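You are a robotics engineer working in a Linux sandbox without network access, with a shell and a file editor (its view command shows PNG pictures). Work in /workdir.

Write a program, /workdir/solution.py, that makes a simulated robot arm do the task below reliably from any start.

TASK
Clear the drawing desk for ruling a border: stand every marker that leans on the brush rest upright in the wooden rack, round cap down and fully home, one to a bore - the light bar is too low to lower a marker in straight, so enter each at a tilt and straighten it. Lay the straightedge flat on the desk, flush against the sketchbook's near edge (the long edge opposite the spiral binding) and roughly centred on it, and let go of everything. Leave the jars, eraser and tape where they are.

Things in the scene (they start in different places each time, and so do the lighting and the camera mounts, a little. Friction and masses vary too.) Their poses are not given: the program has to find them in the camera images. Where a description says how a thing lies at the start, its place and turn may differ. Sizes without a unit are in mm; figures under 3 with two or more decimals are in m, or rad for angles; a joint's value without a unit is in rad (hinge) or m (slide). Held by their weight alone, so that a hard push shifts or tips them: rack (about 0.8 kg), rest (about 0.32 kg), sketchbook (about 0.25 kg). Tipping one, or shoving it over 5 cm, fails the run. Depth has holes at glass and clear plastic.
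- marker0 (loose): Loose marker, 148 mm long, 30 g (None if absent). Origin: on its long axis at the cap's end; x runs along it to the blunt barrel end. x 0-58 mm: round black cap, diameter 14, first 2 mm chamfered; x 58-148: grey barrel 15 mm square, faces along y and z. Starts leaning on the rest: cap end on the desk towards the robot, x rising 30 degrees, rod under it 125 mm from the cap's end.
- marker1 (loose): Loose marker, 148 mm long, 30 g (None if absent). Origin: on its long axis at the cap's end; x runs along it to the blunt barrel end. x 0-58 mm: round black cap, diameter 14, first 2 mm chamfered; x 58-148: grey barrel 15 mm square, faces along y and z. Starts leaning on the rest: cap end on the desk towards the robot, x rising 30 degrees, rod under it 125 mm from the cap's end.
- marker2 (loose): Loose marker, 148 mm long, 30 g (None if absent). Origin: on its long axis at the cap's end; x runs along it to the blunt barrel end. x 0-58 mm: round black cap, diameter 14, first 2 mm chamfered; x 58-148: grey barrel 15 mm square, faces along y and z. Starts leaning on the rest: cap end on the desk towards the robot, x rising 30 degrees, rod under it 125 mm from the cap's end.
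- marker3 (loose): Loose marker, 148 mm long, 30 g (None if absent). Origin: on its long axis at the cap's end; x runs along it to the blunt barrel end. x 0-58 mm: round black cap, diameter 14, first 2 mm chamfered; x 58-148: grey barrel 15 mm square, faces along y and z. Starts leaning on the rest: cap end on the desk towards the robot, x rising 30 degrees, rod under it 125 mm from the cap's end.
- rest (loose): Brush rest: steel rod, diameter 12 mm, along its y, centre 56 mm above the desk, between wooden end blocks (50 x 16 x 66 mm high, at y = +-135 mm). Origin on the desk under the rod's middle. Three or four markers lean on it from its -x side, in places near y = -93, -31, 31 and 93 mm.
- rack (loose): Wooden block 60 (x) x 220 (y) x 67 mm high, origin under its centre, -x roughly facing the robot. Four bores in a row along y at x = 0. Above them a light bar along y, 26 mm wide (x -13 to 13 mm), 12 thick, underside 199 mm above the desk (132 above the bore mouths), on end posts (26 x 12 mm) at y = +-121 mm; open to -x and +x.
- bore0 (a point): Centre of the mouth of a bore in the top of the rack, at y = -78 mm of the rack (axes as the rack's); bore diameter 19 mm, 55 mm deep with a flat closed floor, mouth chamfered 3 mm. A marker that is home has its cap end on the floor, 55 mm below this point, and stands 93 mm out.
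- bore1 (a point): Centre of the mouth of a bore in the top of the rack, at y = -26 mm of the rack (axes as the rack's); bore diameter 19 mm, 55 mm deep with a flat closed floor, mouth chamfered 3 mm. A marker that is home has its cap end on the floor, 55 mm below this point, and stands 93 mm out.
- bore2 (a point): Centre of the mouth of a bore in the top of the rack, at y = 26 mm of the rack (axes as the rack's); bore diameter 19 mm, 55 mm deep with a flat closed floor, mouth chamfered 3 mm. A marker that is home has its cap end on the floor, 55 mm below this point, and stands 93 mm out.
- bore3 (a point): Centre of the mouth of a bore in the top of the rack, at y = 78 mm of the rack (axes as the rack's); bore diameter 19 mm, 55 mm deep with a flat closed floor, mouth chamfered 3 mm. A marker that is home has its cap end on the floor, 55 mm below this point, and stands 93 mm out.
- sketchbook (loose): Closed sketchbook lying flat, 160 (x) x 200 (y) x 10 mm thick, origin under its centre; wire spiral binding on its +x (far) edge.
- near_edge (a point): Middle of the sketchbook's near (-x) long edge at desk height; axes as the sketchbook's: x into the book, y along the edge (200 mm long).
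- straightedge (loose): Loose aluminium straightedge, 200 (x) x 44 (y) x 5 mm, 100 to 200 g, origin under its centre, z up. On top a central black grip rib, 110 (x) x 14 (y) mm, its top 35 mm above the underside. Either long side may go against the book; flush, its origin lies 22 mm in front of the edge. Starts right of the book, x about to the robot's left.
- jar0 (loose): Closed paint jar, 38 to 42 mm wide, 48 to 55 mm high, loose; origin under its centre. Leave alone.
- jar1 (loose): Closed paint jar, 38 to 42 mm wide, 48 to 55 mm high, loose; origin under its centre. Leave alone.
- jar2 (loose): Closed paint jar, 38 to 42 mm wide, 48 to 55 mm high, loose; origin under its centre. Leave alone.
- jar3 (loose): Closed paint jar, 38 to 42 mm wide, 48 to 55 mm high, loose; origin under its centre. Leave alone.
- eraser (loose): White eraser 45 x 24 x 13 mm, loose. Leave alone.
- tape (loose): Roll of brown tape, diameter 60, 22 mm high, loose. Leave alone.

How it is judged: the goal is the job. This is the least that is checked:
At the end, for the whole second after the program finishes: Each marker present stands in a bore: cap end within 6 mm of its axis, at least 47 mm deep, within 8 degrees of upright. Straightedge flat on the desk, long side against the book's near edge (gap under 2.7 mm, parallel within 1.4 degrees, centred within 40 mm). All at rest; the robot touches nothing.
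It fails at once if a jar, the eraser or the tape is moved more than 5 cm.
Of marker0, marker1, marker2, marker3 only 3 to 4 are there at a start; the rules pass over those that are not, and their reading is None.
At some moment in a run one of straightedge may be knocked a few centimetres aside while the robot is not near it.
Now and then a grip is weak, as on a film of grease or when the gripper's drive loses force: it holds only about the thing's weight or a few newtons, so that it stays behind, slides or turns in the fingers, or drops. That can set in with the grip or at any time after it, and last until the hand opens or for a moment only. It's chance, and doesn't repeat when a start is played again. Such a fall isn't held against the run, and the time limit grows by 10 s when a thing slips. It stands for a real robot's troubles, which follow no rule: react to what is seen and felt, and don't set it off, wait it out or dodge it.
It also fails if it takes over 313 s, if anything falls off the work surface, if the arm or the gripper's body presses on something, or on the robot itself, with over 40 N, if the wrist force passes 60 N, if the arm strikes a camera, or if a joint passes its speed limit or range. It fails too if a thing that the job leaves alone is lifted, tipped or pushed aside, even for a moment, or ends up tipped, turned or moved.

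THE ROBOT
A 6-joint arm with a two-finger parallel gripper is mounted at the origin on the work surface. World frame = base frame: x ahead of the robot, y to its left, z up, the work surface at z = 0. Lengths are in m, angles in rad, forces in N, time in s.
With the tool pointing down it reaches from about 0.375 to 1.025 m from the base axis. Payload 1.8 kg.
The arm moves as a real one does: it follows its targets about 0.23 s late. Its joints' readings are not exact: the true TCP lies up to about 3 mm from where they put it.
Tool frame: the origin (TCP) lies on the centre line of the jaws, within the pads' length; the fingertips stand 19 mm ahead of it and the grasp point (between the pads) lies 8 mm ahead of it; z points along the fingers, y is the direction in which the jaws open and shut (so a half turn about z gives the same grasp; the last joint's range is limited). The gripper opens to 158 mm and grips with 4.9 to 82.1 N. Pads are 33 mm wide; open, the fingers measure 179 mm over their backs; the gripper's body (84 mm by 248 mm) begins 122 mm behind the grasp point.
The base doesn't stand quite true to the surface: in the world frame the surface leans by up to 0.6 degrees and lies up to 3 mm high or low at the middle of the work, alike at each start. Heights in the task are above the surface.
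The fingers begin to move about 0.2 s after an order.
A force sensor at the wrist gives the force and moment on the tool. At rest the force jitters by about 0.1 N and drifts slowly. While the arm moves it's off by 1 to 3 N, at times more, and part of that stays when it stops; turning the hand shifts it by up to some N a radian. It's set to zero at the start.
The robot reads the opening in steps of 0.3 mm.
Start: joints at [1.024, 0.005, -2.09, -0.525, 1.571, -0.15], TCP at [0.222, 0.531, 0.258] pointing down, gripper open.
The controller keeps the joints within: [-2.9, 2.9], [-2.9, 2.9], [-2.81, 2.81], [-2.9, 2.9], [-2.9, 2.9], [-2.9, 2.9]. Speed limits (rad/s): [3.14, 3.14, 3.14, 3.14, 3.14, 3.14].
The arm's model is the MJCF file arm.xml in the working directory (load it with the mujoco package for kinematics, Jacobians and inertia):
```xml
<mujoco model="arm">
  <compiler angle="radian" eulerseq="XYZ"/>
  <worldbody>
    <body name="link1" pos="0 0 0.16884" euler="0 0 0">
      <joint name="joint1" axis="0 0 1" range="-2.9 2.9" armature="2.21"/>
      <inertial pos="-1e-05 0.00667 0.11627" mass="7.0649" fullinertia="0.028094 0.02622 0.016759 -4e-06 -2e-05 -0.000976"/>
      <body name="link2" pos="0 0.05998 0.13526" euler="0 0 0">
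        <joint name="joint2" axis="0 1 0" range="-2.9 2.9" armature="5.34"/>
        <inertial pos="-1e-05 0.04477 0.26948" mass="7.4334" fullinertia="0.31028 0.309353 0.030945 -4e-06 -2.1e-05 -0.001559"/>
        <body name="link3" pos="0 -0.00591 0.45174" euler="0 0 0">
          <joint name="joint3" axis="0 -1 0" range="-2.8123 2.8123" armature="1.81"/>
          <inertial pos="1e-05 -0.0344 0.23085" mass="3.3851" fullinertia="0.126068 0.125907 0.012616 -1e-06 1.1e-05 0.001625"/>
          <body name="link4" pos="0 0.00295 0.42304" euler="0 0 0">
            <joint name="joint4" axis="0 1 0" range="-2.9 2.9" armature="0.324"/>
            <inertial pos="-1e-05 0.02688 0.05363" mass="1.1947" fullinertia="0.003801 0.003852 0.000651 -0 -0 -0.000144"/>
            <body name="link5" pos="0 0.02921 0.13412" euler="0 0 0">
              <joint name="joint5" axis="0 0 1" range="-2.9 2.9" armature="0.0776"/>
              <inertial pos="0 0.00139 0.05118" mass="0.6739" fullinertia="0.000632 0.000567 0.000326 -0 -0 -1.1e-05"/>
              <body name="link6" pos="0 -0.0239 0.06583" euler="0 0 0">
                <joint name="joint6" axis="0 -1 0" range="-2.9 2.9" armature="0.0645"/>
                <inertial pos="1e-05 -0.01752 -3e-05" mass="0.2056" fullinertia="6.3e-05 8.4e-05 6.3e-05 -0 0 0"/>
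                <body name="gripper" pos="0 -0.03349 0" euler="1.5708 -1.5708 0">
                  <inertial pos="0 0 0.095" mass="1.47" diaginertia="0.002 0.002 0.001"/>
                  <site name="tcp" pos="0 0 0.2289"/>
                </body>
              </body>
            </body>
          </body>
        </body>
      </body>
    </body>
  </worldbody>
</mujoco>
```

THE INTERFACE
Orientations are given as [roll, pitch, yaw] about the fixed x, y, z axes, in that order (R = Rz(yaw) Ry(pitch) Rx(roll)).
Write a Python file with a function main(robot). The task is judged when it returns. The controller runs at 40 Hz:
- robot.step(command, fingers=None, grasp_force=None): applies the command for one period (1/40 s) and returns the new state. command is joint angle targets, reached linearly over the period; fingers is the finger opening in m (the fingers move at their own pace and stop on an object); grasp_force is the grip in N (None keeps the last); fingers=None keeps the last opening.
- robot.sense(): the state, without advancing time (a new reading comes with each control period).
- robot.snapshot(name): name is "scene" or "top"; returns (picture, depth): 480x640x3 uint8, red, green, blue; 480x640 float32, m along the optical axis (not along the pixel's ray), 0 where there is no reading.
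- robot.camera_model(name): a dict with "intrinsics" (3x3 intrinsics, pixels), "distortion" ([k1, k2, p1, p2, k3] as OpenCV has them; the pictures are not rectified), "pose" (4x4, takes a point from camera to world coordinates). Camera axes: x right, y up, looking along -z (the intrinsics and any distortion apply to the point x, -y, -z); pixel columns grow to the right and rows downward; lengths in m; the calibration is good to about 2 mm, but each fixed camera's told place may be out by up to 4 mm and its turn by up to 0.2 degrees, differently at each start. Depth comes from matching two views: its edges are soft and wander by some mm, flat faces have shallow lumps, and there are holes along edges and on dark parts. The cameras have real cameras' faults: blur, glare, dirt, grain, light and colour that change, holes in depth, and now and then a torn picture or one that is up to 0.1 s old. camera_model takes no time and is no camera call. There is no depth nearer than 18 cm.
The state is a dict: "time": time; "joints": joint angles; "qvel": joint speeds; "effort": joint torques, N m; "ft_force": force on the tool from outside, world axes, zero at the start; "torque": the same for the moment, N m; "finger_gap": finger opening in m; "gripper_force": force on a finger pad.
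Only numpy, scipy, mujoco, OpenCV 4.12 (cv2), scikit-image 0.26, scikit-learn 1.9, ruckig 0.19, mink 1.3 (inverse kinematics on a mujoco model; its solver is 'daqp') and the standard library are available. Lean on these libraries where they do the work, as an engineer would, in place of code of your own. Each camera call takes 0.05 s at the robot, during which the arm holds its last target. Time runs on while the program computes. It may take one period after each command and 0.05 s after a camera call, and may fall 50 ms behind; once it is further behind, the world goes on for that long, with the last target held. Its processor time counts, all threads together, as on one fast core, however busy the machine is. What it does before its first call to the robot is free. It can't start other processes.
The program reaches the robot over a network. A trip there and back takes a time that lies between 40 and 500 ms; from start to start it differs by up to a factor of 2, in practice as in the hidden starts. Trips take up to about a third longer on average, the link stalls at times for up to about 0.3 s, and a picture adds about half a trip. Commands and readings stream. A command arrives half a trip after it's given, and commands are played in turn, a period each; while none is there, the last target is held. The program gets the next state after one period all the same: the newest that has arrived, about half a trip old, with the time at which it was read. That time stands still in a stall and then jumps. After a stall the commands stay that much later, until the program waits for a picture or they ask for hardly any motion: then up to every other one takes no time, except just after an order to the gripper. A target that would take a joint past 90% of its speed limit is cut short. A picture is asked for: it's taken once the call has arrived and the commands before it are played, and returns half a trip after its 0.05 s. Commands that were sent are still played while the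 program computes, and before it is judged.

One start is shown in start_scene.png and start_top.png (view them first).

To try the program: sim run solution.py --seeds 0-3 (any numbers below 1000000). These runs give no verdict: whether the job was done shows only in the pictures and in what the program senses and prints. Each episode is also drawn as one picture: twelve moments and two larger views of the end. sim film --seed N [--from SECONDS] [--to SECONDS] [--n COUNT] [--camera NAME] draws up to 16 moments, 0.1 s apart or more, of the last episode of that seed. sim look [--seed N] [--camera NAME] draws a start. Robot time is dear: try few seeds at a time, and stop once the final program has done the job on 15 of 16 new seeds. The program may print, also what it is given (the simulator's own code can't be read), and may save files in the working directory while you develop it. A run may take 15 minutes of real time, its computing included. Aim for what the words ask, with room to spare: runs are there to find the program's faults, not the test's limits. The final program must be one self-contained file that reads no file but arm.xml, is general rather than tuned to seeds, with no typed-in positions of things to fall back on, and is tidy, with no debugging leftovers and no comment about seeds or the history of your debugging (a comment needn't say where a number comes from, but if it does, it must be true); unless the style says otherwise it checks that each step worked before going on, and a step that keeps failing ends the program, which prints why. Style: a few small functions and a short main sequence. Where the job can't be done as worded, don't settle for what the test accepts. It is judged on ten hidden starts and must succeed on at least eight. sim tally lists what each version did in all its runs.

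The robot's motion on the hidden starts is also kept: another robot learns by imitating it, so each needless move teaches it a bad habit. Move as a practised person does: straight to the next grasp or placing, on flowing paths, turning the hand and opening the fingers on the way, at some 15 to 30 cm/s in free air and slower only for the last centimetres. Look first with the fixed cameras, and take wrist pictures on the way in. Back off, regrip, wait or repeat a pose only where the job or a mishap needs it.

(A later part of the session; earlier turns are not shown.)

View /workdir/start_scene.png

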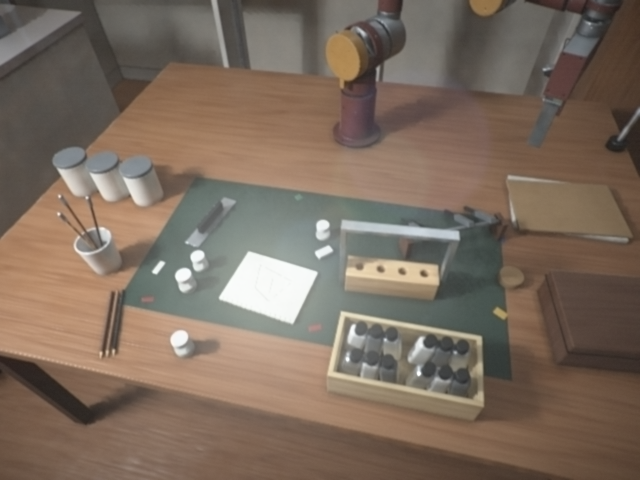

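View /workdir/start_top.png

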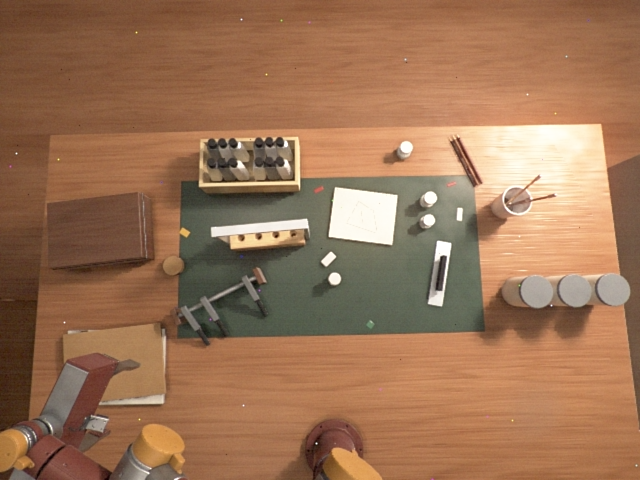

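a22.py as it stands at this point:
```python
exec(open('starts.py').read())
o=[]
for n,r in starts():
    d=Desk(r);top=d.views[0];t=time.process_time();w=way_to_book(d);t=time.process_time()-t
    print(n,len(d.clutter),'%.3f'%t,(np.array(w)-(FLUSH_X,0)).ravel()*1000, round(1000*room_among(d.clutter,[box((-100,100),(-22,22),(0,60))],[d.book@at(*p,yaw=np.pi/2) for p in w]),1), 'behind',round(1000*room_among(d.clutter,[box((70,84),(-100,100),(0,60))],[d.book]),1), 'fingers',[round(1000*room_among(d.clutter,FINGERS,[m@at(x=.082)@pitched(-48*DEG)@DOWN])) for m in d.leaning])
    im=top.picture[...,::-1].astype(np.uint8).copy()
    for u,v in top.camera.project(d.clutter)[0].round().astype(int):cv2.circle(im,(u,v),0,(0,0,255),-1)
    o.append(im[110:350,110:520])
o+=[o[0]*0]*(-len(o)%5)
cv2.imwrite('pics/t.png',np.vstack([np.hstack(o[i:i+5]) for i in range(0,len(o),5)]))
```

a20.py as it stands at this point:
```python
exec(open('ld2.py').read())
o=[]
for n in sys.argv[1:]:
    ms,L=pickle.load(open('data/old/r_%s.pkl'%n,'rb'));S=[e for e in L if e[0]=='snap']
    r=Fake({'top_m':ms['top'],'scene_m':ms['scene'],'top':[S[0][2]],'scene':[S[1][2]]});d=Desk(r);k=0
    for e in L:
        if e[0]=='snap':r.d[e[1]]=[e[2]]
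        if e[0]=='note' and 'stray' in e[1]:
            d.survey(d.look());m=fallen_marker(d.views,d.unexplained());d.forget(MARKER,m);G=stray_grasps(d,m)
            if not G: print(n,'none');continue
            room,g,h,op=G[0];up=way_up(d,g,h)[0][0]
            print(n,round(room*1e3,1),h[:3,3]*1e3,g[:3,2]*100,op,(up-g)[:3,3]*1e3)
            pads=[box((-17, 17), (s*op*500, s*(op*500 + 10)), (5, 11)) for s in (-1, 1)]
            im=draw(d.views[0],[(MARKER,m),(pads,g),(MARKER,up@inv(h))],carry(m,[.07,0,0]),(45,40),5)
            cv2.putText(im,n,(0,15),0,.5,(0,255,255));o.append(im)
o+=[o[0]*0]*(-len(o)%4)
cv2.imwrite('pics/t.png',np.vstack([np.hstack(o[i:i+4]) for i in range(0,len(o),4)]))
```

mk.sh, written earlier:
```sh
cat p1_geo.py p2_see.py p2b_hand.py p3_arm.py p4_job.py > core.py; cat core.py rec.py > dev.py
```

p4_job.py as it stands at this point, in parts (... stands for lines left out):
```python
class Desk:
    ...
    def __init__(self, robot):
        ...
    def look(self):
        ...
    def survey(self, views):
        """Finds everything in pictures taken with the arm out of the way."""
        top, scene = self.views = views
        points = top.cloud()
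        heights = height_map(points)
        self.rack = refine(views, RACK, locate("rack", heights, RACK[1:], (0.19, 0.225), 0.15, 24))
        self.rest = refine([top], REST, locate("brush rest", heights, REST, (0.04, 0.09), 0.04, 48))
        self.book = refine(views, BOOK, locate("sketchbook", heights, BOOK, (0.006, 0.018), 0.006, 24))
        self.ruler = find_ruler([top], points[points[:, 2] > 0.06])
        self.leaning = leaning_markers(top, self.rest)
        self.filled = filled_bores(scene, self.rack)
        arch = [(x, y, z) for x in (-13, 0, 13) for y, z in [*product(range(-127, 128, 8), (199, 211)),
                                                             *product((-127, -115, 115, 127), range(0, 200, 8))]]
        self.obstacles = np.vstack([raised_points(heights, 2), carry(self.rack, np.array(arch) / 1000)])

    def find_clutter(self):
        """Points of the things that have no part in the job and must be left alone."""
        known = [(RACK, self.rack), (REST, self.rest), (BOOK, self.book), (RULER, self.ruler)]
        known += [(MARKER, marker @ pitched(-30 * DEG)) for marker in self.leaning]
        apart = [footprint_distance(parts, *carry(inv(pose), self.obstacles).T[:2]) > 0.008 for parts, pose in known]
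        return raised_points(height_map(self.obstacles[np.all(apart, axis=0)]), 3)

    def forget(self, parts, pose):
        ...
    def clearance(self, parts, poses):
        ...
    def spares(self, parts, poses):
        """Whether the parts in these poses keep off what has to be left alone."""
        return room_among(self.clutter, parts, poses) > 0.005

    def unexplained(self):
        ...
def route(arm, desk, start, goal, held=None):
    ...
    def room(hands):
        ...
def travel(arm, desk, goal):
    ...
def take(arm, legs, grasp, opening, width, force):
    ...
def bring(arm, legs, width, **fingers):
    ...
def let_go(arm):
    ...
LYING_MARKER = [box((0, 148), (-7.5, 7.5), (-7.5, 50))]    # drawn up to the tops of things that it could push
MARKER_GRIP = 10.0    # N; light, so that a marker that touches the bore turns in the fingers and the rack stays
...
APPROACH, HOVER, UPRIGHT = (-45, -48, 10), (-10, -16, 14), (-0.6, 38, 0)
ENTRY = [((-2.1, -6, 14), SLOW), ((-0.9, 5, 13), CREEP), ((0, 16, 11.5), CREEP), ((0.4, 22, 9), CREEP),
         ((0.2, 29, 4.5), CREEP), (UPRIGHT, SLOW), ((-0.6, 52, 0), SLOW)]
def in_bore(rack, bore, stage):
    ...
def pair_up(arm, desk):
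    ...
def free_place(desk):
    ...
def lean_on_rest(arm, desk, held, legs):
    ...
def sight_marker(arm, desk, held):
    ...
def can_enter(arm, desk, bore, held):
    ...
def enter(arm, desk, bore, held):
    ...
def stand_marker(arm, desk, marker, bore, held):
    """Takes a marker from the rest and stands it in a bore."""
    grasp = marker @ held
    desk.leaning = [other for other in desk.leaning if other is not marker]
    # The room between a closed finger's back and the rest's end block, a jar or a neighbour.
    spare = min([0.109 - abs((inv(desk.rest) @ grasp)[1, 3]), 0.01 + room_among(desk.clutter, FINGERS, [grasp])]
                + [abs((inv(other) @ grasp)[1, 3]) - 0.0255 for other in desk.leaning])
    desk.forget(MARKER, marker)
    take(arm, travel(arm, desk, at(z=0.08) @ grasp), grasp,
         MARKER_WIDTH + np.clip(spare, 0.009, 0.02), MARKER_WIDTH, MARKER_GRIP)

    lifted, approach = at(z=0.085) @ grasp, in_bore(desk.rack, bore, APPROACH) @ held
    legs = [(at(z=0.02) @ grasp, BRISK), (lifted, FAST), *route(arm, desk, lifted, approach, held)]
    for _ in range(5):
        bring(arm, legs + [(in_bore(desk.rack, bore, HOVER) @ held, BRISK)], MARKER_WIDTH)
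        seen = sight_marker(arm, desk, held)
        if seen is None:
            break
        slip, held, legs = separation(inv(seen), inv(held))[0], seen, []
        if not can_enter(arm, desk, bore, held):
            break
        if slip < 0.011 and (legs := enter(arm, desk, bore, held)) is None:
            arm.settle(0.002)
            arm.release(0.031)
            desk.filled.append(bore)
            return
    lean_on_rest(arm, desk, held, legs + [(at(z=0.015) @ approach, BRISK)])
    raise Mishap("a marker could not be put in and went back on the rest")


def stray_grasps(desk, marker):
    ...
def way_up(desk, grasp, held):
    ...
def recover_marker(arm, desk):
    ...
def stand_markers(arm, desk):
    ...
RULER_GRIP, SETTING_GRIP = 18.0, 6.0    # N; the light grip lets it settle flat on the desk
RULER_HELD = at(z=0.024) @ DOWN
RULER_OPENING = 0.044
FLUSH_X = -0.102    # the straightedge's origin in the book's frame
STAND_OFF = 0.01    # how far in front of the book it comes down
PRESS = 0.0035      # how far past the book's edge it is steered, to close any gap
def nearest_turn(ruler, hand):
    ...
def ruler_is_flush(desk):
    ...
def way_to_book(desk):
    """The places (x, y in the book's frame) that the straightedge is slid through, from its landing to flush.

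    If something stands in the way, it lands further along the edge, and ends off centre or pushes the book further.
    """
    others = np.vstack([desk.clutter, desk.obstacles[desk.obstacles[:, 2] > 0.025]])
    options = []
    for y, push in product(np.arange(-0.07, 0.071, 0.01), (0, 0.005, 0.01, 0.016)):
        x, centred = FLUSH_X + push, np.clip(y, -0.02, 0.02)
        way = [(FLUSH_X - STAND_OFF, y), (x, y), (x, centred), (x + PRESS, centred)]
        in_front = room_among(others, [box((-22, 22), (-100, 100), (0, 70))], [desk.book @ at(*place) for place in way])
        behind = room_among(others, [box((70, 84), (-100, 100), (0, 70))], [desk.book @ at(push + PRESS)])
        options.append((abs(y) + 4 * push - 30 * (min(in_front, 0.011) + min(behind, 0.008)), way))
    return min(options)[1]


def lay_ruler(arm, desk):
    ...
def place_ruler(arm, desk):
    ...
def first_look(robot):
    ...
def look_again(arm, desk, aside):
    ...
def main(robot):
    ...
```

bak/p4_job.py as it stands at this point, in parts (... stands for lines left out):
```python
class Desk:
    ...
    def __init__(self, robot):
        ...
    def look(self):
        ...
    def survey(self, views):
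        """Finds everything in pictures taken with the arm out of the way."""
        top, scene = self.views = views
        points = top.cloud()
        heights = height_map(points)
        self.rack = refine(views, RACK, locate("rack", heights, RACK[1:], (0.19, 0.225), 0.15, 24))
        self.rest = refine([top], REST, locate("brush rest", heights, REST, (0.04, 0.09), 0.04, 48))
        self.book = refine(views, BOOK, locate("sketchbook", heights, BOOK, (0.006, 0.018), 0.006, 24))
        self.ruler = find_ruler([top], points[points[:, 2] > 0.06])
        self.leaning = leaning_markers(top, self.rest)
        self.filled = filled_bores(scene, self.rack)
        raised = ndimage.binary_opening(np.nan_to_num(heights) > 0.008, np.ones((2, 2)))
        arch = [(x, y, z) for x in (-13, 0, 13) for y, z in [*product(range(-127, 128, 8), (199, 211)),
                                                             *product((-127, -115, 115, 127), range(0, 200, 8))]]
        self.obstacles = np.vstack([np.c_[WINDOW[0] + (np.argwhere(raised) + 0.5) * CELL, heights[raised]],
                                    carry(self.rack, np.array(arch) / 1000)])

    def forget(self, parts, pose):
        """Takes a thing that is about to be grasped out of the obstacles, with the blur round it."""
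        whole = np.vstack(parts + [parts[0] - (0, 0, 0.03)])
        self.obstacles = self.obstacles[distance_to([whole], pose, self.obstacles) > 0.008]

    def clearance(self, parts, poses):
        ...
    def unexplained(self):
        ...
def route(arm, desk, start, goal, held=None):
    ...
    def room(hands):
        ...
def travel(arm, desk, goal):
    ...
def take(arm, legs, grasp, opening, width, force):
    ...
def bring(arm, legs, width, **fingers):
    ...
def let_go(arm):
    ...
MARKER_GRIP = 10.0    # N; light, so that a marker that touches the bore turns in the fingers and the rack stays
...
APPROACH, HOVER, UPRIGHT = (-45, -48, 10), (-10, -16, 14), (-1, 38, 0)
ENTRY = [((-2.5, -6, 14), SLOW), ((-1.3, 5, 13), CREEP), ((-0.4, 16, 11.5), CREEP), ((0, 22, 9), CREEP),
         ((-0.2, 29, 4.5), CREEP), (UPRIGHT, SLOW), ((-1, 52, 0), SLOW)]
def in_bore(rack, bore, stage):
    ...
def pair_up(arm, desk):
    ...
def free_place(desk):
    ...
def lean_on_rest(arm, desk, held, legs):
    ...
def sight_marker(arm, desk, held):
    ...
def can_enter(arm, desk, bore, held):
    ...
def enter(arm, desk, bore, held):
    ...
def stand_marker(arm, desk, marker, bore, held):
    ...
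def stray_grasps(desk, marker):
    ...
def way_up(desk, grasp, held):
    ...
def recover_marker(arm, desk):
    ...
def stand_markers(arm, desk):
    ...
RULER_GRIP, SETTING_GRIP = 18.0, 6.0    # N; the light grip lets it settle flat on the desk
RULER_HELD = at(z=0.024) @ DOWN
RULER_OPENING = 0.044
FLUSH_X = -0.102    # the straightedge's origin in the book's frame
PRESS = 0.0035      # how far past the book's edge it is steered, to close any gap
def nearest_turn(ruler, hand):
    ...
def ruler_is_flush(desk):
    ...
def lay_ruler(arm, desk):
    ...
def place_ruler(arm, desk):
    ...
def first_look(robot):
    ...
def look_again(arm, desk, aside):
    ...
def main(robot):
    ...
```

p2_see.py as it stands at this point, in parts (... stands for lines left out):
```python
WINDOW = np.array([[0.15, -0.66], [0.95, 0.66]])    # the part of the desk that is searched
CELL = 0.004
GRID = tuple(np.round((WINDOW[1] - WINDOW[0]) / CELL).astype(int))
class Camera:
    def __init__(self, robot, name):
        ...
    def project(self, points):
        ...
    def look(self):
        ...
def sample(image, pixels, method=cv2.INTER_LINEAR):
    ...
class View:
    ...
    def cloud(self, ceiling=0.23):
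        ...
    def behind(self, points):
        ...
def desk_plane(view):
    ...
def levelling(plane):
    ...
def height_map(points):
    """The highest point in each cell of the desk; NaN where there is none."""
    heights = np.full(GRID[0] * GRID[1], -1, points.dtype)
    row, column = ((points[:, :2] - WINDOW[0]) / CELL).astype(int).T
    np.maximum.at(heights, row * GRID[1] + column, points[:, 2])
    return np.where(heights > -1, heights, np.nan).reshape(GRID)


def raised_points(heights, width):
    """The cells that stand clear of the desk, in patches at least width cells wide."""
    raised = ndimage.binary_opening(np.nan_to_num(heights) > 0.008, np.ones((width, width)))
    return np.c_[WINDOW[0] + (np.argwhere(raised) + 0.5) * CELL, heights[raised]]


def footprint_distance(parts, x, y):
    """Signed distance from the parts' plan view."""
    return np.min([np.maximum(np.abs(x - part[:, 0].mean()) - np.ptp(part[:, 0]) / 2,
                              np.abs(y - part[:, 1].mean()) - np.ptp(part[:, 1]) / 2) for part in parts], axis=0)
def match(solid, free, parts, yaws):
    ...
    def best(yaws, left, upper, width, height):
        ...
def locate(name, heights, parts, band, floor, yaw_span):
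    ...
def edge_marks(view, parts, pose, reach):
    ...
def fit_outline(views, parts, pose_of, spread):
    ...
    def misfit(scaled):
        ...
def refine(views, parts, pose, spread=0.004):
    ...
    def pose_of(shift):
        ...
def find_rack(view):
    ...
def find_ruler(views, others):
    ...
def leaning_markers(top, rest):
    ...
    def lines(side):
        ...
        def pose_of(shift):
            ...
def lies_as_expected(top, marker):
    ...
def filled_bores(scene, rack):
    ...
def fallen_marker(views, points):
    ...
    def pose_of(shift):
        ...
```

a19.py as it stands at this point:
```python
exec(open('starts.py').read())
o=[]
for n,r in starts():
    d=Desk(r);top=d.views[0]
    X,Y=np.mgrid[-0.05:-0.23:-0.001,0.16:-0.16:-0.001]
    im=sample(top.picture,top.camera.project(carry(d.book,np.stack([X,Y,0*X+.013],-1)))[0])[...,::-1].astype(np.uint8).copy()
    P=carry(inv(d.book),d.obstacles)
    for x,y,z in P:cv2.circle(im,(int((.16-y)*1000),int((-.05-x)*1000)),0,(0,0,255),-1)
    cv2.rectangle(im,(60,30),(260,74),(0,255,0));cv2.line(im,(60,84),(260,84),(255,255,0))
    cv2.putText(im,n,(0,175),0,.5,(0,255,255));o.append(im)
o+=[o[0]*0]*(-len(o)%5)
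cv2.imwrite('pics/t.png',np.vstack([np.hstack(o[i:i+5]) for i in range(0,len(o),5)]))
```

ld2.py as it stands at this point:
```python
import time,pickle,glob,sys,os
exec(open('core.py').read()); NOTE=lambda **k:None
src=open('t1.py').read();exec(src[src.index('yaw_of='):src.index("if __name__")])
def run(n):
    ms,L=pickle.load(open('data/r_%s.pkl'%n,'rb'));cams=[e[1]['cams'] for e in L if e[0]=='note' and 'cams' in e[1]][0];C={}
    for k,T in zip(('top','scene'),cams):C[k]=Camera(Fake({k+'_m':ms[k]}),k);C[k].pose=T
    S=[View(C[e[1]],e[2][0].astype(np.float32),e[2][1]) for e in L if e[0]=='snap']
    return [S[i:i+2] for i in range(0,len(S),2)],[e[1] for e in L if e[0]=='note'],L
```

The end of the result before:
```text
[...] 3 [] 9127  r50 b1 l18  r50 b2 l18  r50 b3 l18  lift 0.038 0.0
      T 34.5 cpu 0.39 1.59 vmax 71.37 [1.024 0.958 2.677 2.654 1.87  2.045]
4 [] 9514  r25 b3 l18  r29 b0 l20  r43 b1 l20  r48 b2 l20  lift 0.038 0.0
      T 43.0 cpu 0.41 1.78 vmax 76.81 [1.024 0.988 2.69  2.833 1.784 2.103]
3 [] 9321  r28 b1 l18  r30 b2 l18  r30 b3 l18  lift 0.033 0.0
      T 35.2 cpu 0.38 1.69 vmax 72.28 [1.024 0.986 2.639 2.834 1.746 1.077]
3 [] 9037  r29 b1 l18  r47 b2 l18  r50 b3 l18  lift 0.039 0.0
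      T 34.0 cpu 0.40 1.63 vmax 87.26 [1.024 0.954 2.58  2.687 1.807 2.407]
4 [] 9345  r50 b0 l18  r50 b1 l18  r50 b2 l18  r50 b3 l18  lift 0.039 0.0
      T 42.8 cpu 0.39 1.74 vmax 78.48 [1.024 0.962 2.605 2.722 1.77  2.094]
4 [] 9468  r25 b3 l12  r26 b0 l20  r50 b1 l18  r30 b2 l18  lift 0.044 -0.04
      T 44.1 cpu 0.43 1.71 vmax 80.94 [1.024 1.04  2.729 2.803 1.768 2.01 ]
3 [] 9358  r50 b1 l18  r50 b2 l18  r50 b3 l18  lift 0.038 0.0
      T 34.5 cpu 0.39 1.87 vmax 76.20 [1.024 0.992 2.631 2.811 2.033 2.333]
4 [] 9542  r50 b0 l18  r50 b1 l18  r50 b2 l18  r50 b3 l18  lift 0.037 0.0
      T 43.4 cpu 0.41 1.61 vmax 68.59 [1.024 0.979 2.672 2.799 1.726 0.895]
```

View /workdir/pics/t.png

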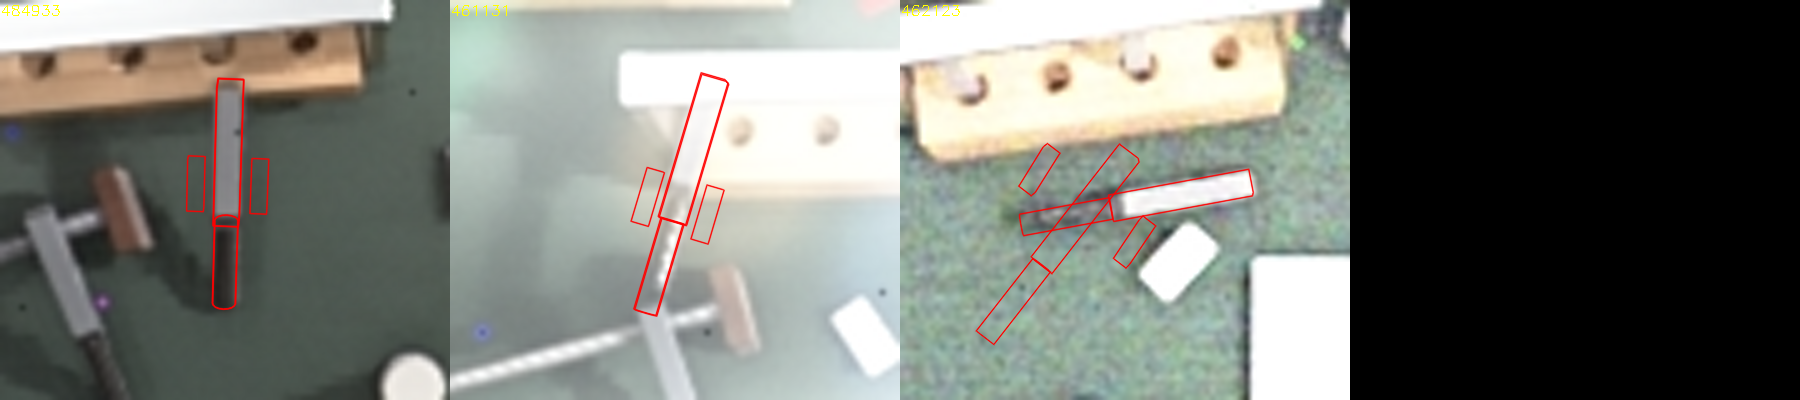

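```bash
cd /workdir; python - <<'E'
def sub(f,a,b):
    s=open(f).read();assert s.count(a)==1,(f,a,s.count(a));open(f,'w').write(s.replace(a,b))
f='p4_job.py'
sub(f,'''        apart = [footprint_distance(parts, *carry(inv(pose), self.obstacles).T[:2]) > 0.008 for parts, pose in known]
        return raised_points(height_map(self.obstacles[np.all(apart, axis=0)]), 3)
''','''        points = self.views[0].cloud(0.19)
        points = points[points[:, 2] > 0.004]
        for parts, pose in known:
            points = points[footprint_distance(parts, *carry(inv(pose), points).T[:2]) > 0.008]
        heights = np.nan_to_num(height_map(points))
        cores = ndimage.binary_opening(heights > 0.008, np.ones((3, 3)))
        return cell_points(heights, ndimage.binary_dilation(cores, np.ones((3, 3)), iterations=2, mask=heights > 0))
''')
sub(f,'''        arch = [(x''','''        raised = ndimage.binary_opening(np.nan_to_num(heights) > 0.008, np.ones((2, 2)))
        arch = [(x''')
sub(f,'raised_points(heights, 2)','cell_points(heights, raised)')
sub('p2_see.py','''def raised_points(heights, width):
    """The cells that stand clear of the desk, in patches at least width cells wide."""
    raised = ndimage.binary_opening(np.nan_to_num(heights) > 0.008, np.ones((width, width)))
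    return np.c_[WINDOW[0] + (np.argwhere(raised) + 0.5) * CELL, heights[raised]]
''','''def cell_points(heights, chosen):
    return np.c_[WINDOW[0] + (np.argwhere(chosen) + 0.5) * CELL, heights[chosen]]
''')
E
sh mk.sh; cat > a19.py <<'E'
exec(open('starts.py').read())
o=[]
for n,r in starts():
    if n not in('7524','7590','1482','474106','4306','457862'):continue
    t=time.process_time();d=Desk(r);top=d.views[0];print(time.process_time()-t)
    X,Y=np.mgrid[-0.05:-0.2:-0.0004,0.18:0:-0.0004]
    im=sample(top.picture,top.camera.project(carry(d.book,np.stack([X,Y,0*X+.013],-1)))[0])[...,::-1].astype(np.uint8).copy()
    px=lambda x,y:(int((.18-y)*2500),int((-.05-x)*2500))
    for x,y,z in carry(inv(d.book),d.clutter):cv2.circle(im,px(x,y),1,(0,0,255),-1)
    w=way_to_book(d);print(n,(np.array(w)-(FLUSH_X,0)).ravel()*1000)
    for (x,y),c in zip(w,[(0,255,0),(255,255,0),(255,0,255),(0,255,255)]):cv2.rectangle(im,px(x-.022,y-.1),px(x+.022,y+.1),c)
    cv2.putText(im,n,(0,175),0,.5,(0,255,255));o.append(im)
cv2.imwrite('pics/t.png',np.vstack([np.hstack(o[i:i+3]) for i in range(0,len(o),3)]))
E
python a19.py
```

View /workdir/pics/t.png

```text
0.47132093899999994
7524 [-10.  -50.    0.  -50.    0.  -20.    3.5 -20. ]
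0.4769731669999999
7590 [-10.  -20.    0.  -20.    0.  -20.    3.5 -20. ]
0.47051206899999976
4306 [-10.    0.    0.    0.    0.    0.    3.5   0. ]
0.4822953659999998
1482 [-10.  -40.    5.  -40.    5.  -20.    8.5 -20. ]
0.45896125600000026
457862 [-10.    0.    0.    0.    0.    0.    3.5   0. ]
0.4666559890000004
474106 [-10.  -10.    0.  -10.    0.  -10.    3.5 -10. ]
```

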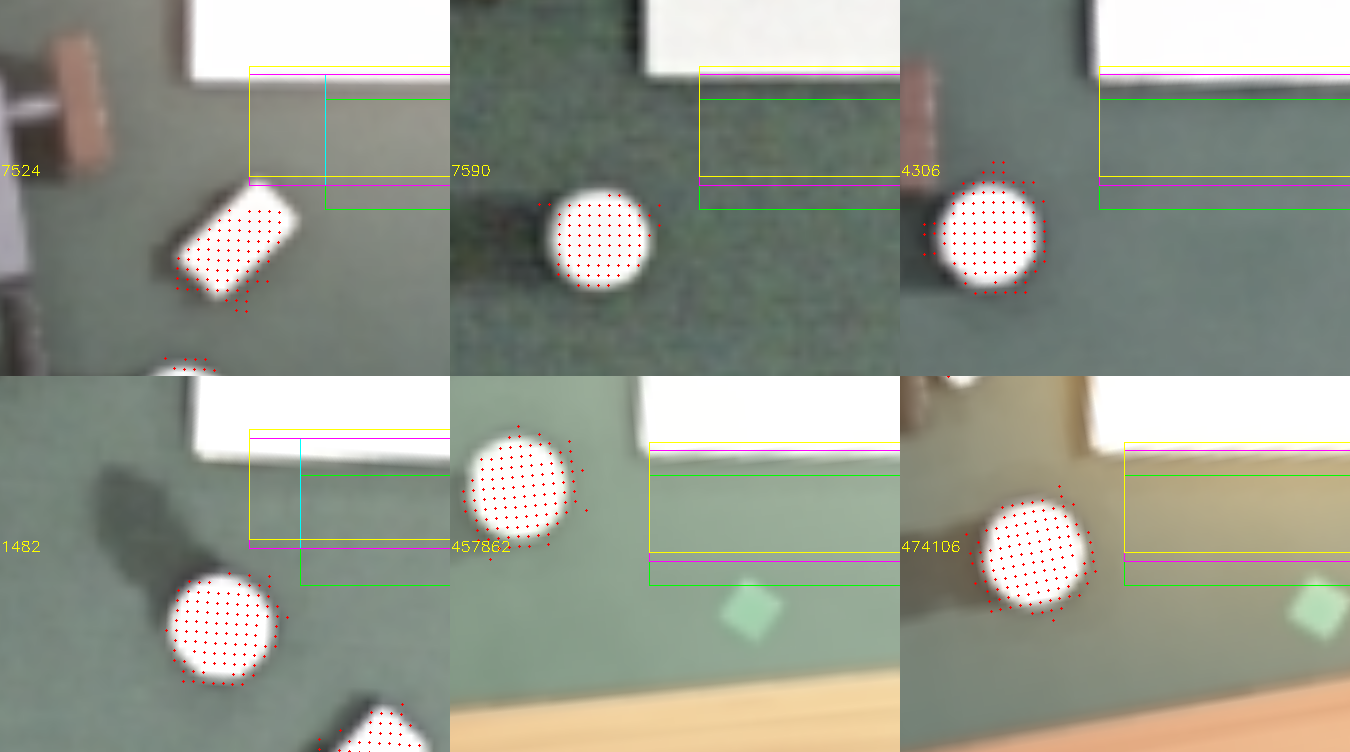

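```bash
cd /workdir; python - <<'E'
def sub(f,a,b):
    s=open(f).read();assert s.count(a)==1,(f,a,s.count(a));open(f,'w').write(s.replace(a,b))
f='p4_job.py'
s=open(f).read()
i=s.index('        points = self.views[0].cloud(0.19)\n        points = points[points[:, 2] > 0.004]');j=s.index('    def forget')
s=s[:i]+'''        apart = [footprint_distance(parts, *carry(inv(pose), self.obstacles).T[:2]) > 0.008 for parts, pose in known]
        heights = np.nan_to_num(height_map(self.obstacles[np.all(apart, axis=0)]))
        heights = ndimage.grey_dilation(ndimage.grey_erosion(heights, 3), 7)    # depth rounds the corners off
        return cell_points(heights, heights > 0)

'''+s[j:]
open(f,'w').write(s)
sub(f,'room_among(self.clutter, parts, poses) > 0.005','room_among(self.clutter, parts, poses) > 0')
sub(f,'min(in_front, 0.011) + min(behind, 0.008)','min(in_front, 0.007) + min(behind, 0.004)')
sub(f,'0.01 + room_among(desk.clutter','0.014 + room_among(desk.clutter')
E
sh mk.sh; python a19.py; python a22.py >/tmp/o.txt; cat /tmp/o.txt; python a20.py 484933 461131 462123;python a19.py >/dev/null
```

View /workdir/pics/t.png

```text
0.435878966
7524 [-10.  -40.    0.  -40.    0.  -20.    3.5 -20. ]
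0.4453916809999998
7590 [-10.  -20.    0.  -20.    0.  -20.    3.5 -20. ]
0.4251270100000002
4306 [-10.    0.    0.    0.    0.    0.    3.5   0. ]
0.43856808800000024
1482 [-10.  -50.    5.  -50.    5.  -20.    8.5 -20. ]
0.4219176140000003
457862 [-10.    0.    0.    0.    0.    0.    3.5   0. ]
0.4290587370000001
474106 [-10.  -10.    0.  -10.    0.  -10.    3.5 -10. ]
7524 8623 0.081 [-10.  -40.    0.  -40.    0.  -20.    3.5 -20. ] 8.1 behind 26.4 fingers [43, 50, 50]
7590 8724 0.073 [-10.  -20.    0.  -20.    0.  -20.    3.5 -20. ] 16.1 behind 26.1 fingers [43, 44, 50, 50]
7629 8638 0.072 [-10.    0.    0.    0.    0.    0.    3.5   0. ] 50.0 behind 33.8 fingers [50, 50, 50]
7819 8456 0.072 [-10.    0.    0.    0.    0.    0.    3.5   0. ] 50.0 behind 21.1 fingers [50, 50, 50, 50]
6927 8648 0.083 [-10.    0.    0.    0.    0.    0.    3.5   0. ] 50.0 behind 18.8 fingers [8, 50, 50, 50]
6945 8519 0.071 [-10.    0.    0.    0.    0.    0.    3.5   0. ] 50.0 behind 46.4 fingers [50, 50, 50]
6963 8600 0.070 [-10.    0.    0.    0.    0.    0.    3.5   0. ] 50.0 behind 24.4 fingers [50, 50, 32]
7004 8473 0.061 [-10.    0.    0.    0.    0.    0.    3.5   0. ] 50.0 behind 50.0 fingers [28, 50, 50]
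3843 8772 0.080 [-10.    0.    0.    0.    0.    0.    3.5   0. ] 44.3 behind 30.2 fingers [50, 50, 50]
3984 8640 0.071 [-10.    0.    0.    0.    0.    0.    3.5   0. ] 50.0 behind 40.9 fingers [50, 50, 50, 50]
4306 8539 0.070 [-10.    0.    0.    0.    0.    0.    3.5   0. ] 18.4 behind 29.1 fingers [39, 50, 50]
4363 8528 0.062 [-10.    0.    0.    0.    0.    0.    3.5   0. ] 50.0 behind 50.0 fingers [50, 50, 42]
1444 8615 0.080 [-10.    0.    0.    0.    0.    0.    3.5   0. ] 47.7 behind 23.3 fingers [50, 50, 50, 43]
1482 8785 0.074 [-10.  -50.    5.  -50.    5.  -20.    8.5 -20. ] 6.6 behind 34.6 fingers [50, 50, 50, 50]
1484 8639 0.072 [-10.    0.    0.    0.    0.    0.    3.5   0. ] 50.0 behind 20.4 fingers [50, 50, 50]
1512 8635 0.062 [-10.    0.    0.    0.    0.    0.    3.5   0. ] 42.1 behind 50.0 fingers [50, 50, 50, 50]
457862 8952 0.071 [-10.    0.    0.    0.    0.    0.    3.5   0. ] 25.2 behind 50.0 fingers [15, 50, 50]
462263 8688 0.071 [-10.    0.    0.    0.    0.    0.    3.5   0. ] 50.0 behind 15.0 fingers [50, 50, 50]
468822 8697 0.061 [-10.    0.    0.    0.    0.    0.    3.5   0. ] 50.0 behind 50.0 fingers [50, 50, 50, 46]
474106 8590 0.081 [-10.  -10.    0.  -10.    0.  -10.    3.5 -10. ] 11.7 behind 50.0 fingers [29, 50, 50, 50]
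479993 8820 0.072 [-10.    0.    0.    0.    0.    0.    3.5   0. ] 50.0 behind 24.6 fingers [50, 50, 50, 50]
486988 8864 0.061 [-10.    0.    0.    0.    0.    0.    3.5   0. ] 50.0 behind 50.0 fingers [50, 50, 50]
484933 6.0 [82.  0.  8.] [ 49.1   2.6 -87.1] 0.028 [0. 0. 4.]
461131 5.5 [68.  0.  8.] [ 10.2  -3.1 -99.4] 0.028 [0. 0. 4.]
462123 none
462123 -6.1 [40.   0.  15.5] [ 44.6 -36.  -81.9] 0.06580000000000001 [-46.7  37.7   4. ]
462123 none
```

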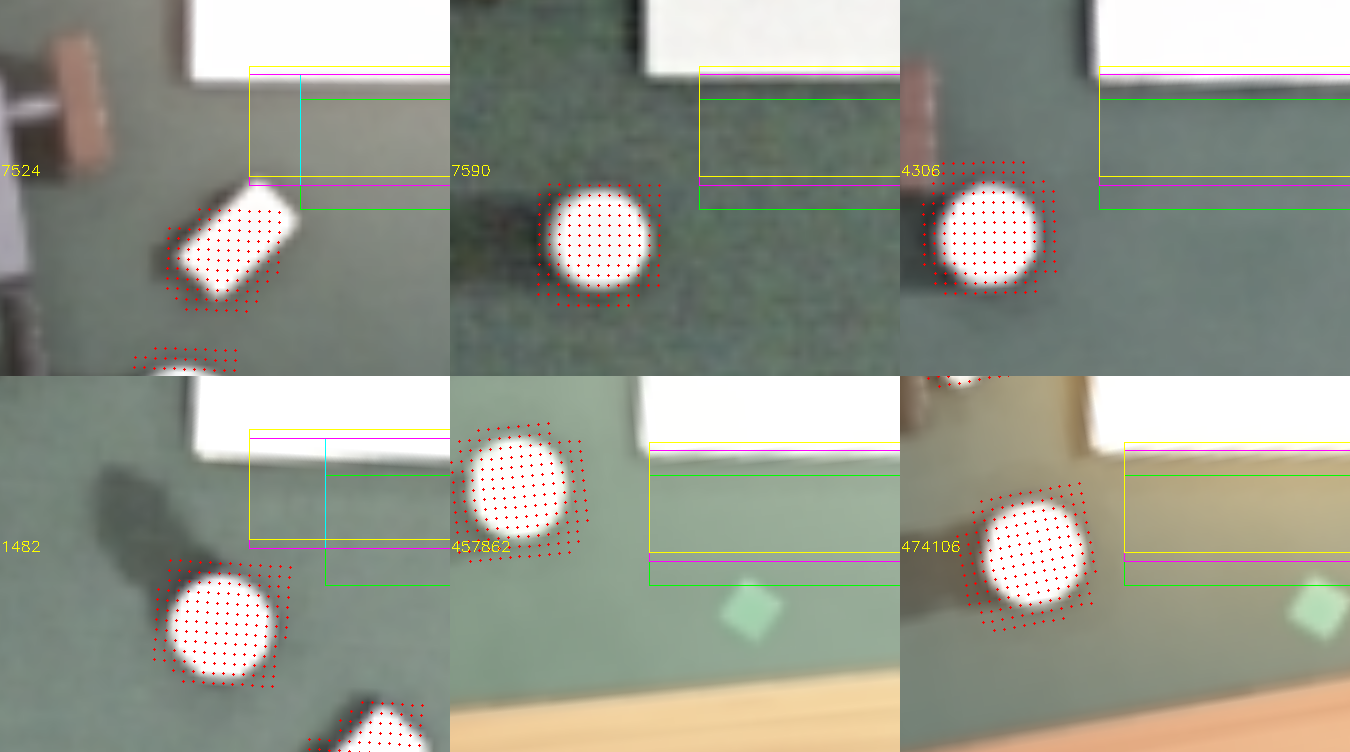

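```bash
cd /workdir; sed -i 's/min(in_front, 0.007)/min(in_front, 0.013)/' p4_job.py; sh mk.sh; python a19.py; python - <<'E'
import pickle,glob
for f in sorted(glob.glob('data/g_*')):print(f[-8:-4],int(pickle.load(open(f,'rb'))['top_m']['pose'][0,3]*1e6),end='; ')
E
ls -l --time-style=full-iso data/old | awk '{print $7,$9}'
```

```text
0.40975444799999994
7524 [-10.  -50.    5.  -50.    5.  -20.    8.5 -20. ]
0.44052293900000006
7590 [-10.  -20.    0.  -20.    0.  -20.    3.5 -20. ]
0.39349104300000004
4306 [-10.    0.    0.    0.    0.    0.    3.5   0. ]
0.4377831459999997
1482 [-10.  -50.   16.  -50.   16.  -20.   19.5 -20. ]
0.4171096489999999
457862 [-10.    0.    0.    0.    0.    0.    3.5   0. ]
0.44726317099999946
474106 [-10.  -20.    0.  -20.    0.  -20.    3.5 -20. ]
7524 477006; 7590 463732; 7629 468853; 7819 454028; 6927 462864; 6945 451176; 6963 490922; 7004 454713; 3843 462123; 3984 484933; 4306 489734; 4363 461131; 1444 459345; 1482 473567; 1484 484404; 1512 487350;  
08:57:35.463123593 r_451176.pkl
08:49:26.595102973 r_454028.pkl
08:54:31.819115847 r_454713.pkl
09:05:21.059143231 r_459345.pkl
09:03:54.835139594 r_461131.pkl
09:03:37.063138845 r_462123.pkl
08:57:44.275123965 r_462864.pkl
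08:49:13.547102423 r_463732.pkl
08:48:58.195101776 r_468853.pkl
09:04:54.551142113 r_473567.pkl
08:49:15.379102500 r_477006.pkl
09:05:04.903142550 r_484404.pkl
09:03:56.907139682 r_484933.pkl
09:05:14.955142974 r_487350.pkl
09:03:45.019139180 r_489734.pkl
08:56:59.991122097 r_490922.pkl
```

```bash
cd /workdir; python - <<'E'
def sub(f,a,b):
    s=open(f).read();assert s.count(a)==1,(f,a,s.count(a));open(f,'w').write(s.replace(a,b))
f='p4_job.py'
sub(f,'''        heights = ndimage.grey_dilation(ndimage.grey_erosion(heights, 3), 7)    # depth rounds the corners off
        return cell_points(heights, heights > 0)
''','''        tops = ndimage.grey_dilation(heights, 7) * ndimage.binary_opening(heights > 0, np.ones((3, 3)))
        # Depth rounds corners off, most of all those of low things.
        grown = np.maximum(ndimage.grey_dilation(tops, 3), ndimage.grey_dilation(tops * (tops < 0.02), 9))
        return cell_points(grown, grown > 0)
''')
sub(f,'min(in_front, 0.013)','min(in_front, 0.008)')
E
sh mk.sh; python a19.py;  python a20.py 484933 461131 462123; python - <<'E'
import cv2,pickle,numpy as np
p=pickle.load(open('data/g_1799224171482.pkl','rb'))['top'][0][0][...,::-1]
for s in range(12,16):
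    a=cv2.resize(cv2.imread('pics/film_48_%d.png'%s)[675:,:600],(640,480));print(s,np.corrcoef(a.ravel(),p.ravel())[0,1])
E
python a19.py >/dev/null
```

View /workdir/pics/t.png

```text
0.4098634680000002
7524 [-10.  -50.    5.  -50.    5.  -20.    8.5 -20. ]
0.4416044509999999
7590 [-10.  -10.    0.  -10.    0.  -10.    3.5 -10. ]
0.3851423679999999
4306 [-10.    0.    0.    0.    0.    0.    3.5   0. ]
0.4257083239999999
1482 [-10.  -40.    5.  -40.    5.  -20.    8.5 -20. ]
0.42679949500000003
457862 [-10.    0.    0.    0.    0.    0.    3.5   0. ]
0.4603852759999998
474106 [-10.  -10.    0.  -10.    0.  -10.    3.5 -10. ]
484933 6.0 [82.  0.  8.] [ 49.1   2.6 -87.1] 0.028 [0. 0. 4.]
461131 5.5 [68.  0.  8.] [ 10.2  -3.1 -99.4] 0.028 [0. 0. 4.]
462123 none
462123 none
462123 none
12 0.8343133971042882
13 0.6150600890111324
14 0.5543368388400797
15 0.7016925957157941
```

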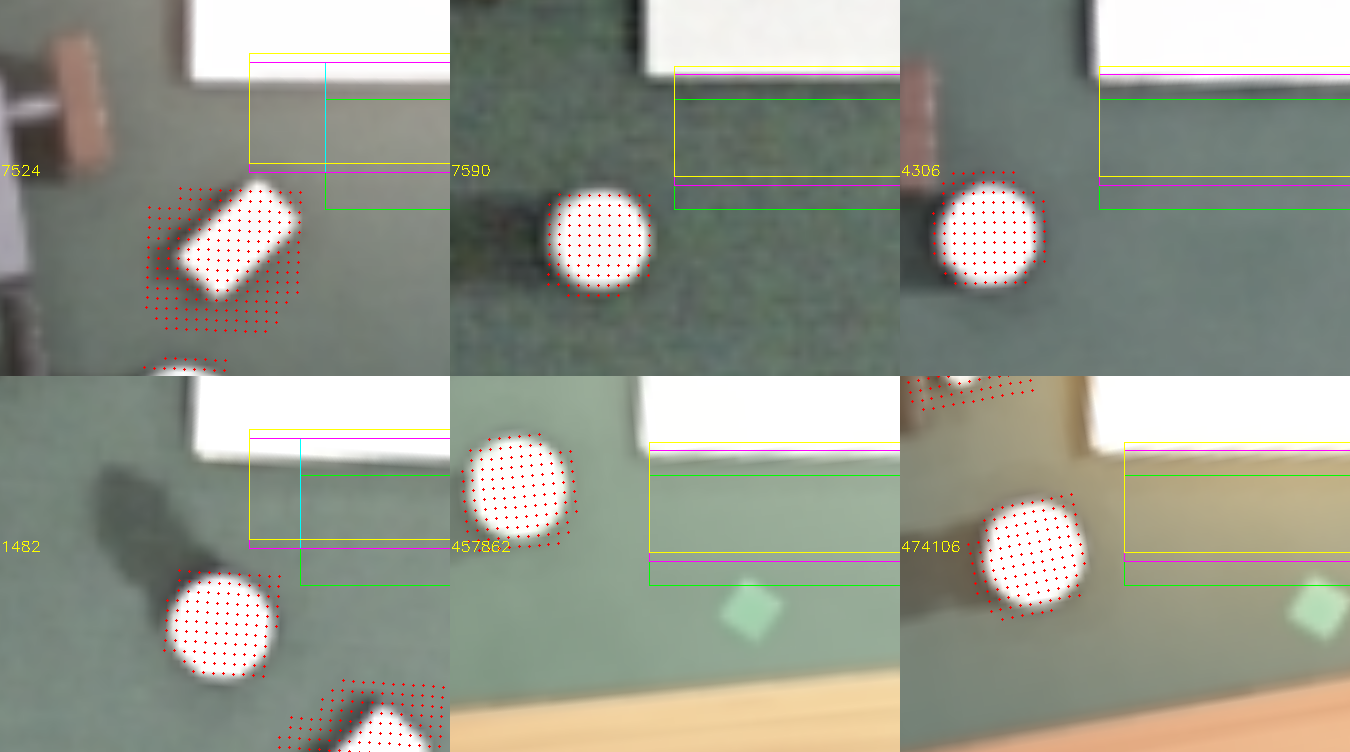

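```bash
cd /workdir; mv data/r_* data/old/; sim run dev.py --seeds 3,12,100 2>&1 | tail -70; sim tally | tail -3
```

```text
seed 3: ran (97.42 s, 2.18 s of it while the program computed)
  peaks (forces smoothed over 0.04 s; joint_speed as a share of its limit): {'wrist_N': 3.81, 'joint_speed': 0.51}
  printed:
    data/r_477006.pkl
    what the hand carried slipped out of the fingers
     t16.0 slip [-1.61 -0.11  1.55  0.07] solid 0.67 [74 62 54 69 62 59 52]
     t26.0 slip [-2.23  0.47  0.94 -0.14] solid 0.70 [74 65 63 66 59 57 66]
     t35.9 slip [-2.18 -1.07 -1.38  0.04] solid 0.65 [74 70 64 69 64 57 61]
     t42.4 flush [ -90.65 -200.78    0.  ] 53.05 book moved []
     t51.1 flush [ 10.18 -20.49   0.  ] 0.06 book moved [array([ 5.22, -0.98])]
     t58.3 flush [ 10.32 -21.05   0.  ] -0.29 book moved [array([-5.2 , -0.01])]
     t65.8 flush [ 10.53 -20.02   0.  ] 0.03 book moved [array([-0.22, -0.34])]
     t73.3 flush [ 10.55 -20.32   0.  ] -0.14 book moved [array([-0.14,  0.12])]
    the straightedge does not stay against the book
     t89.1 flush [ -8.11 -19.43   0.  ] 1.07 book moved [array([18.09,  0.6 ])]
     t95.6 flush [1.27 0.87 0.  ] -0.32 book moved [array([ 3.9 , -1.31])]
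    Done: the markers are in the rack and the straightedge lies against the book.
seed 12: ran (61.43 s, 1.13 s of it while the program computed)
  peaks (forces smoothed over 0.04 s; joint_speed as a share of its limit): {'wrist_N': 4.0, 'joint_speed': 0.51}
  printed:
    data/r_473567.pkl
     t6.5 slip [-1.34  0.35  1.    0.  ] solid 0.72 [44 58 57 27 50 79 75]
     t16.6 slip [-0.98  0.26 -0.94 -0.18] solid 0.72 [62 50 49 37 60 84 75]
     t26.4 slip [-0.32  0.39 -1.33 -0.04] solid 0.71 [68 61 50 69 59 80 77]
     t36.6 slip [-1.61  0.51 -0.15 -0.16] solid 0.68 [68 56 55 56 50 83 67]
     t43.9 flush [-119.   -361.51    0.  ] 57.18 book moved []
     t52.1 flush [  2.09 -33.1    0.  ] -0.48 book moved [array([5.4 , 2.63])]
     t59.7 flush [ -0.01 -20.9    0.  ] -0.28 book moved [array([ 3.99, -0.84])]
    Done: the markers are in the rack and the straightedge lies against the book.
seed 100: ran (52.54 s, 1.04 s of it while the program computed)
  peaks (forces smoothed over 0.04 s; joint_speed as a share of its limit): {'wrist_N': 3.21, 'joint_speed': 0.52}
  printed:
    data/r_479993.pkl
     t6.5 slip [-0.11  0.81 -1.51 -0.79] solid 0.71 [36 36 35 53  4 52 41]
     t16.4 slip [ 0.78  0.71 -2.66 -0.35] solid 0.70 [60 36 33 46 15 75 64]
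     t26.0 slip [-1.47  0.34  0.07 -0.59] solid 0.70 [ 57  41  34  43 -11  76  47]
     t36.0 slip [-2.    0.48 -1.2  -0.27] solid 0.72 [45 39 -4 39 15 77 65]
     t43.1 flush [  12.93 -299.02    0.  ] 54.62 book moved []
     t50.8 flush [ 0.64 -1.18  0.  ] 0.06 book moved [array([ 2.72, -0.53])]
    Done: the markers are in the rack and the straightedge lies against the book.
seed 3 drawn, picture: /workdir/pics/film_57_3.png
seed 12 drawn, picture: /workdir/pics/film_57_12.png
seed 100 drawn, picture: /workdir/pics/film_57_100.png
3 run
version 10, dev.py: 6 runs, on seeds 100-105; peak wrist force 23 N, highest fall 3 mm, largest shift of a thing to be left alone 0 mm
version 11, dev.py: 3 runs, on seeds 3,12,100; peak wrist force 4 N, highest fall 2 mm, largest shift of a thing to be left alone 0 mm
The program as it stands hasn't run.
```

```bash
cd /workdir; cat > a23.py <<'E'
exec(open('ld2.py').read())
o=[]
for n in sys.argv[1:]:
    ms,L=pickle.load(open('data/r_%s.pkl'%n,'rb'));V,N,L=run(n);k=-1;c=0
    for e in L:
        if e[0]=='snap' and e[1]=='scene':k+=1
        if e[0]=='note' and 'flush' in e[1] and c<3:
            c+=1;b=e[1]['book2'];f=e[1]['flush'];r=b@at(f[0]/1000-.102,f[1]/1000,yaw=np.arccos(e[1]['skew']*DEG))
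            o.append(np.hstack([draw(v,[(BOOK,b),(RULER,r)],carry(r,[0,0,0]),(60,45),4) for v in V[k]]))
o+=[o[0]*0]*(len(o)%2)
cv2.imwrite('pics/t.png',np.vstack([np.hstack(o[i:i+2]) for i in range(0,len(o),2)]))
E
python a23.py 473567 477006; cat a14.py; python a14.py 473567 | head -80
```

View /workdir/pics/t.png

```text
exec(open('ld2.py').read())
import kin
o=[]
for n in sys.argv[1:]:
    V,N,L=run(n);ks=[x for x in N if 'place' in x]
    if not ks:continue
    k=ks[-1];b=k['book']
    i=[j for j,e in enumerate(L) if e[0]=='step' and e[3]==SETTING_GRIP][-1]
    if len(sys.argv)<4:
      for e in L[i-80:i+40:3]:
        if e[0]=='step':
            s=e[4];h=inv(b)@k['base']@np.r_[kin.fk(s['joints'])[0],1];print(round(s['time'],2),(h[:3]-[-.102,0,.032])*1000,s['ft_force']@b[:3,:3],s['finger_gap']*1000,round(s['gripper_force'],1))
    c=carry(b,[-.09,0,0]);o.append(np.hstack([draw(v,[],c,(48,20),8) for v in V[-1]]))
cv2.imwrite('pics/t.png',np.vstack(o))
55.67 [ -9.7 -49.9  15.7] [-0.1  0.5 -2.2] 13.878000000000002 18.0
55.74 [ -9.8 -50.   10.9] [-0.5 -0.1 -2.7] 13.878000000000002 18.0
55.81 [ -9.6 -50.    7.7] [-0.4 -0.1 -2.9] 13.878000000000002 18.0
55.89 [ -9.8 -50.    4.8] [-0.4 -0.2 -2.4] 13.878000000000002 18.0
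55.97 [-10.3 -49.7   3. ] [-1.   0.  -2.4] 13.878000000000002 18.0
56.03 [ -9.2 -50.1   2.5] [-0.6  0.4 -2.7] 13.878000000000002 18.0
56.12 [ -5.8 -51.8   3.6] [ 0.1 -0.3 -2.1] 13.878000000000002 18.0
56.19 [ -3.2 -52.1   4.3] [-0.4 -0.7 -2. ] 13.878000000000002 18.0
56.27 [ -1.5 -50.6   4.5] [-0.  -0.5 -2. ] 13.878000000000002 18.0
56.33 [ -0.6 -48.5   4.6] [ 0.  -0.7 -2.2] 13.878000000000002 18.0
56.42 [  0.2 -44.8   4.5] [-1.  -0.1 -2.4] 13.878000000000002 18.0
56.48 [  1.  -42.    4.5] [-0.7  0.1 -2. ] 13.878000000000002 18.0
56.56 [  1.8 -38.6   4.5] [-0.2  0.4 -1.8] 13.878000000000002 18.0
56.64 [  2.1 -35.2   4.3] [-0.9 -0.3 -1.8] 13.878000000000002 18.0
56.72 [  1.8 -31.2   3.7] [-0.2 -0.2 -1.3] 13.878000000000002 18.0
56.79 [  0.5 -27.3   2.5] [-1.2 -0.2 -1.8] 13.878000000000002 18.0
56.87 [ -0.3 -24.1   1.9] [-0.7  0.4 -2.3] 13.878000000000002 18.0
56.94 [  0.3 -22.    2.4] [-0.3  0.5 -1.9] 13.878000000000002 18.0
57.01 [  0.9 -20.9   2.8] [-0.   0.  -1.5] 13.878000000000002 18.0
57.09 [  0.7 -19.8   2.5] [-0.5  0.6 -2.1] 13.878000000000002 18.0
57.16 [  1.  -19.6   2.7] [-0.4  0.2 -1.7] 13.878000000000002 18.0
57.23 [  1.  -19.4   2.6] [-0.6  0.2 -1.8] 13.878000000000002 18.0
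57.32 [  1.  -19.3   2.6] [-1.1  0.  -2.1] 13.878000000000002 18.0
57.38 [  2.  -19.7   3.2] [-0.3 -0.1 -1.8] 13.878000000000002 18.0
57.47 [  2.3 -19.8   3.3] [-1.2 -0.  -1.9] 13.878000000000002 18.0
57.53 [  2.5 -19.8   3.4] [-1.2  0.1 -2. ] 13.878000000000002 18.0
57.61 [  2.8 -19.9   3.5] [-1.5  0.3 -2. ] 13.878000000000002 18.0
57.68 [  3.  -19.9   3.7] [-1.2  0.3 -2.2] 13.878000000000002 18.0
57.77 [  3.2 -20.    3.8] [-1.2  0.1 -2. ] 13.878000000000002 6.0
57.83 [  3.3 -20.    3.8] [-1.4  0.  -2.1] 13.878000000000002 6.0
57.91 [  3.4 -20.    3.9] [-1.2  0.  -2.2] 13.878000000000002 6.0
57.98 [  3.4 -20.    3.9] [-1.2  0.  -2.2] 13.878000000000002 6.0
58.07 [  3.4 -20.    3.9] [-1.3  0.2 -2. ] 13.878000000000002 6.0
58.14 [  3.4 -20.    3.9] [-1.4  0.1 -2.4] 13.878000000000002 6.0
58.21 [  4.1 -20.3   4.3] [-1.3  0.2 -1.9] 13.878000000000002 6.0
58.29 [  4.4 -20.5   4. ] [-1.  -0.  -1.9] 13.878000000000002 6.0
58.37 [  4.4 -20.5   3.4] [-0.6 -0.2 -1.9] 13.878000000000002 6.0
58.43 [  4.3 -20.4   2.9] [-0.5  0.2 -1.8] 13.878000000000002 6.0
58.52 [  4.3 -20.5   2.6] [-0.9 -0.2 -0.5] 18.761 0.0
58.59 [  4.7 -20.5   2.8] [-0.3 -0.3  0.2] 35.980000000000004 0.0
```

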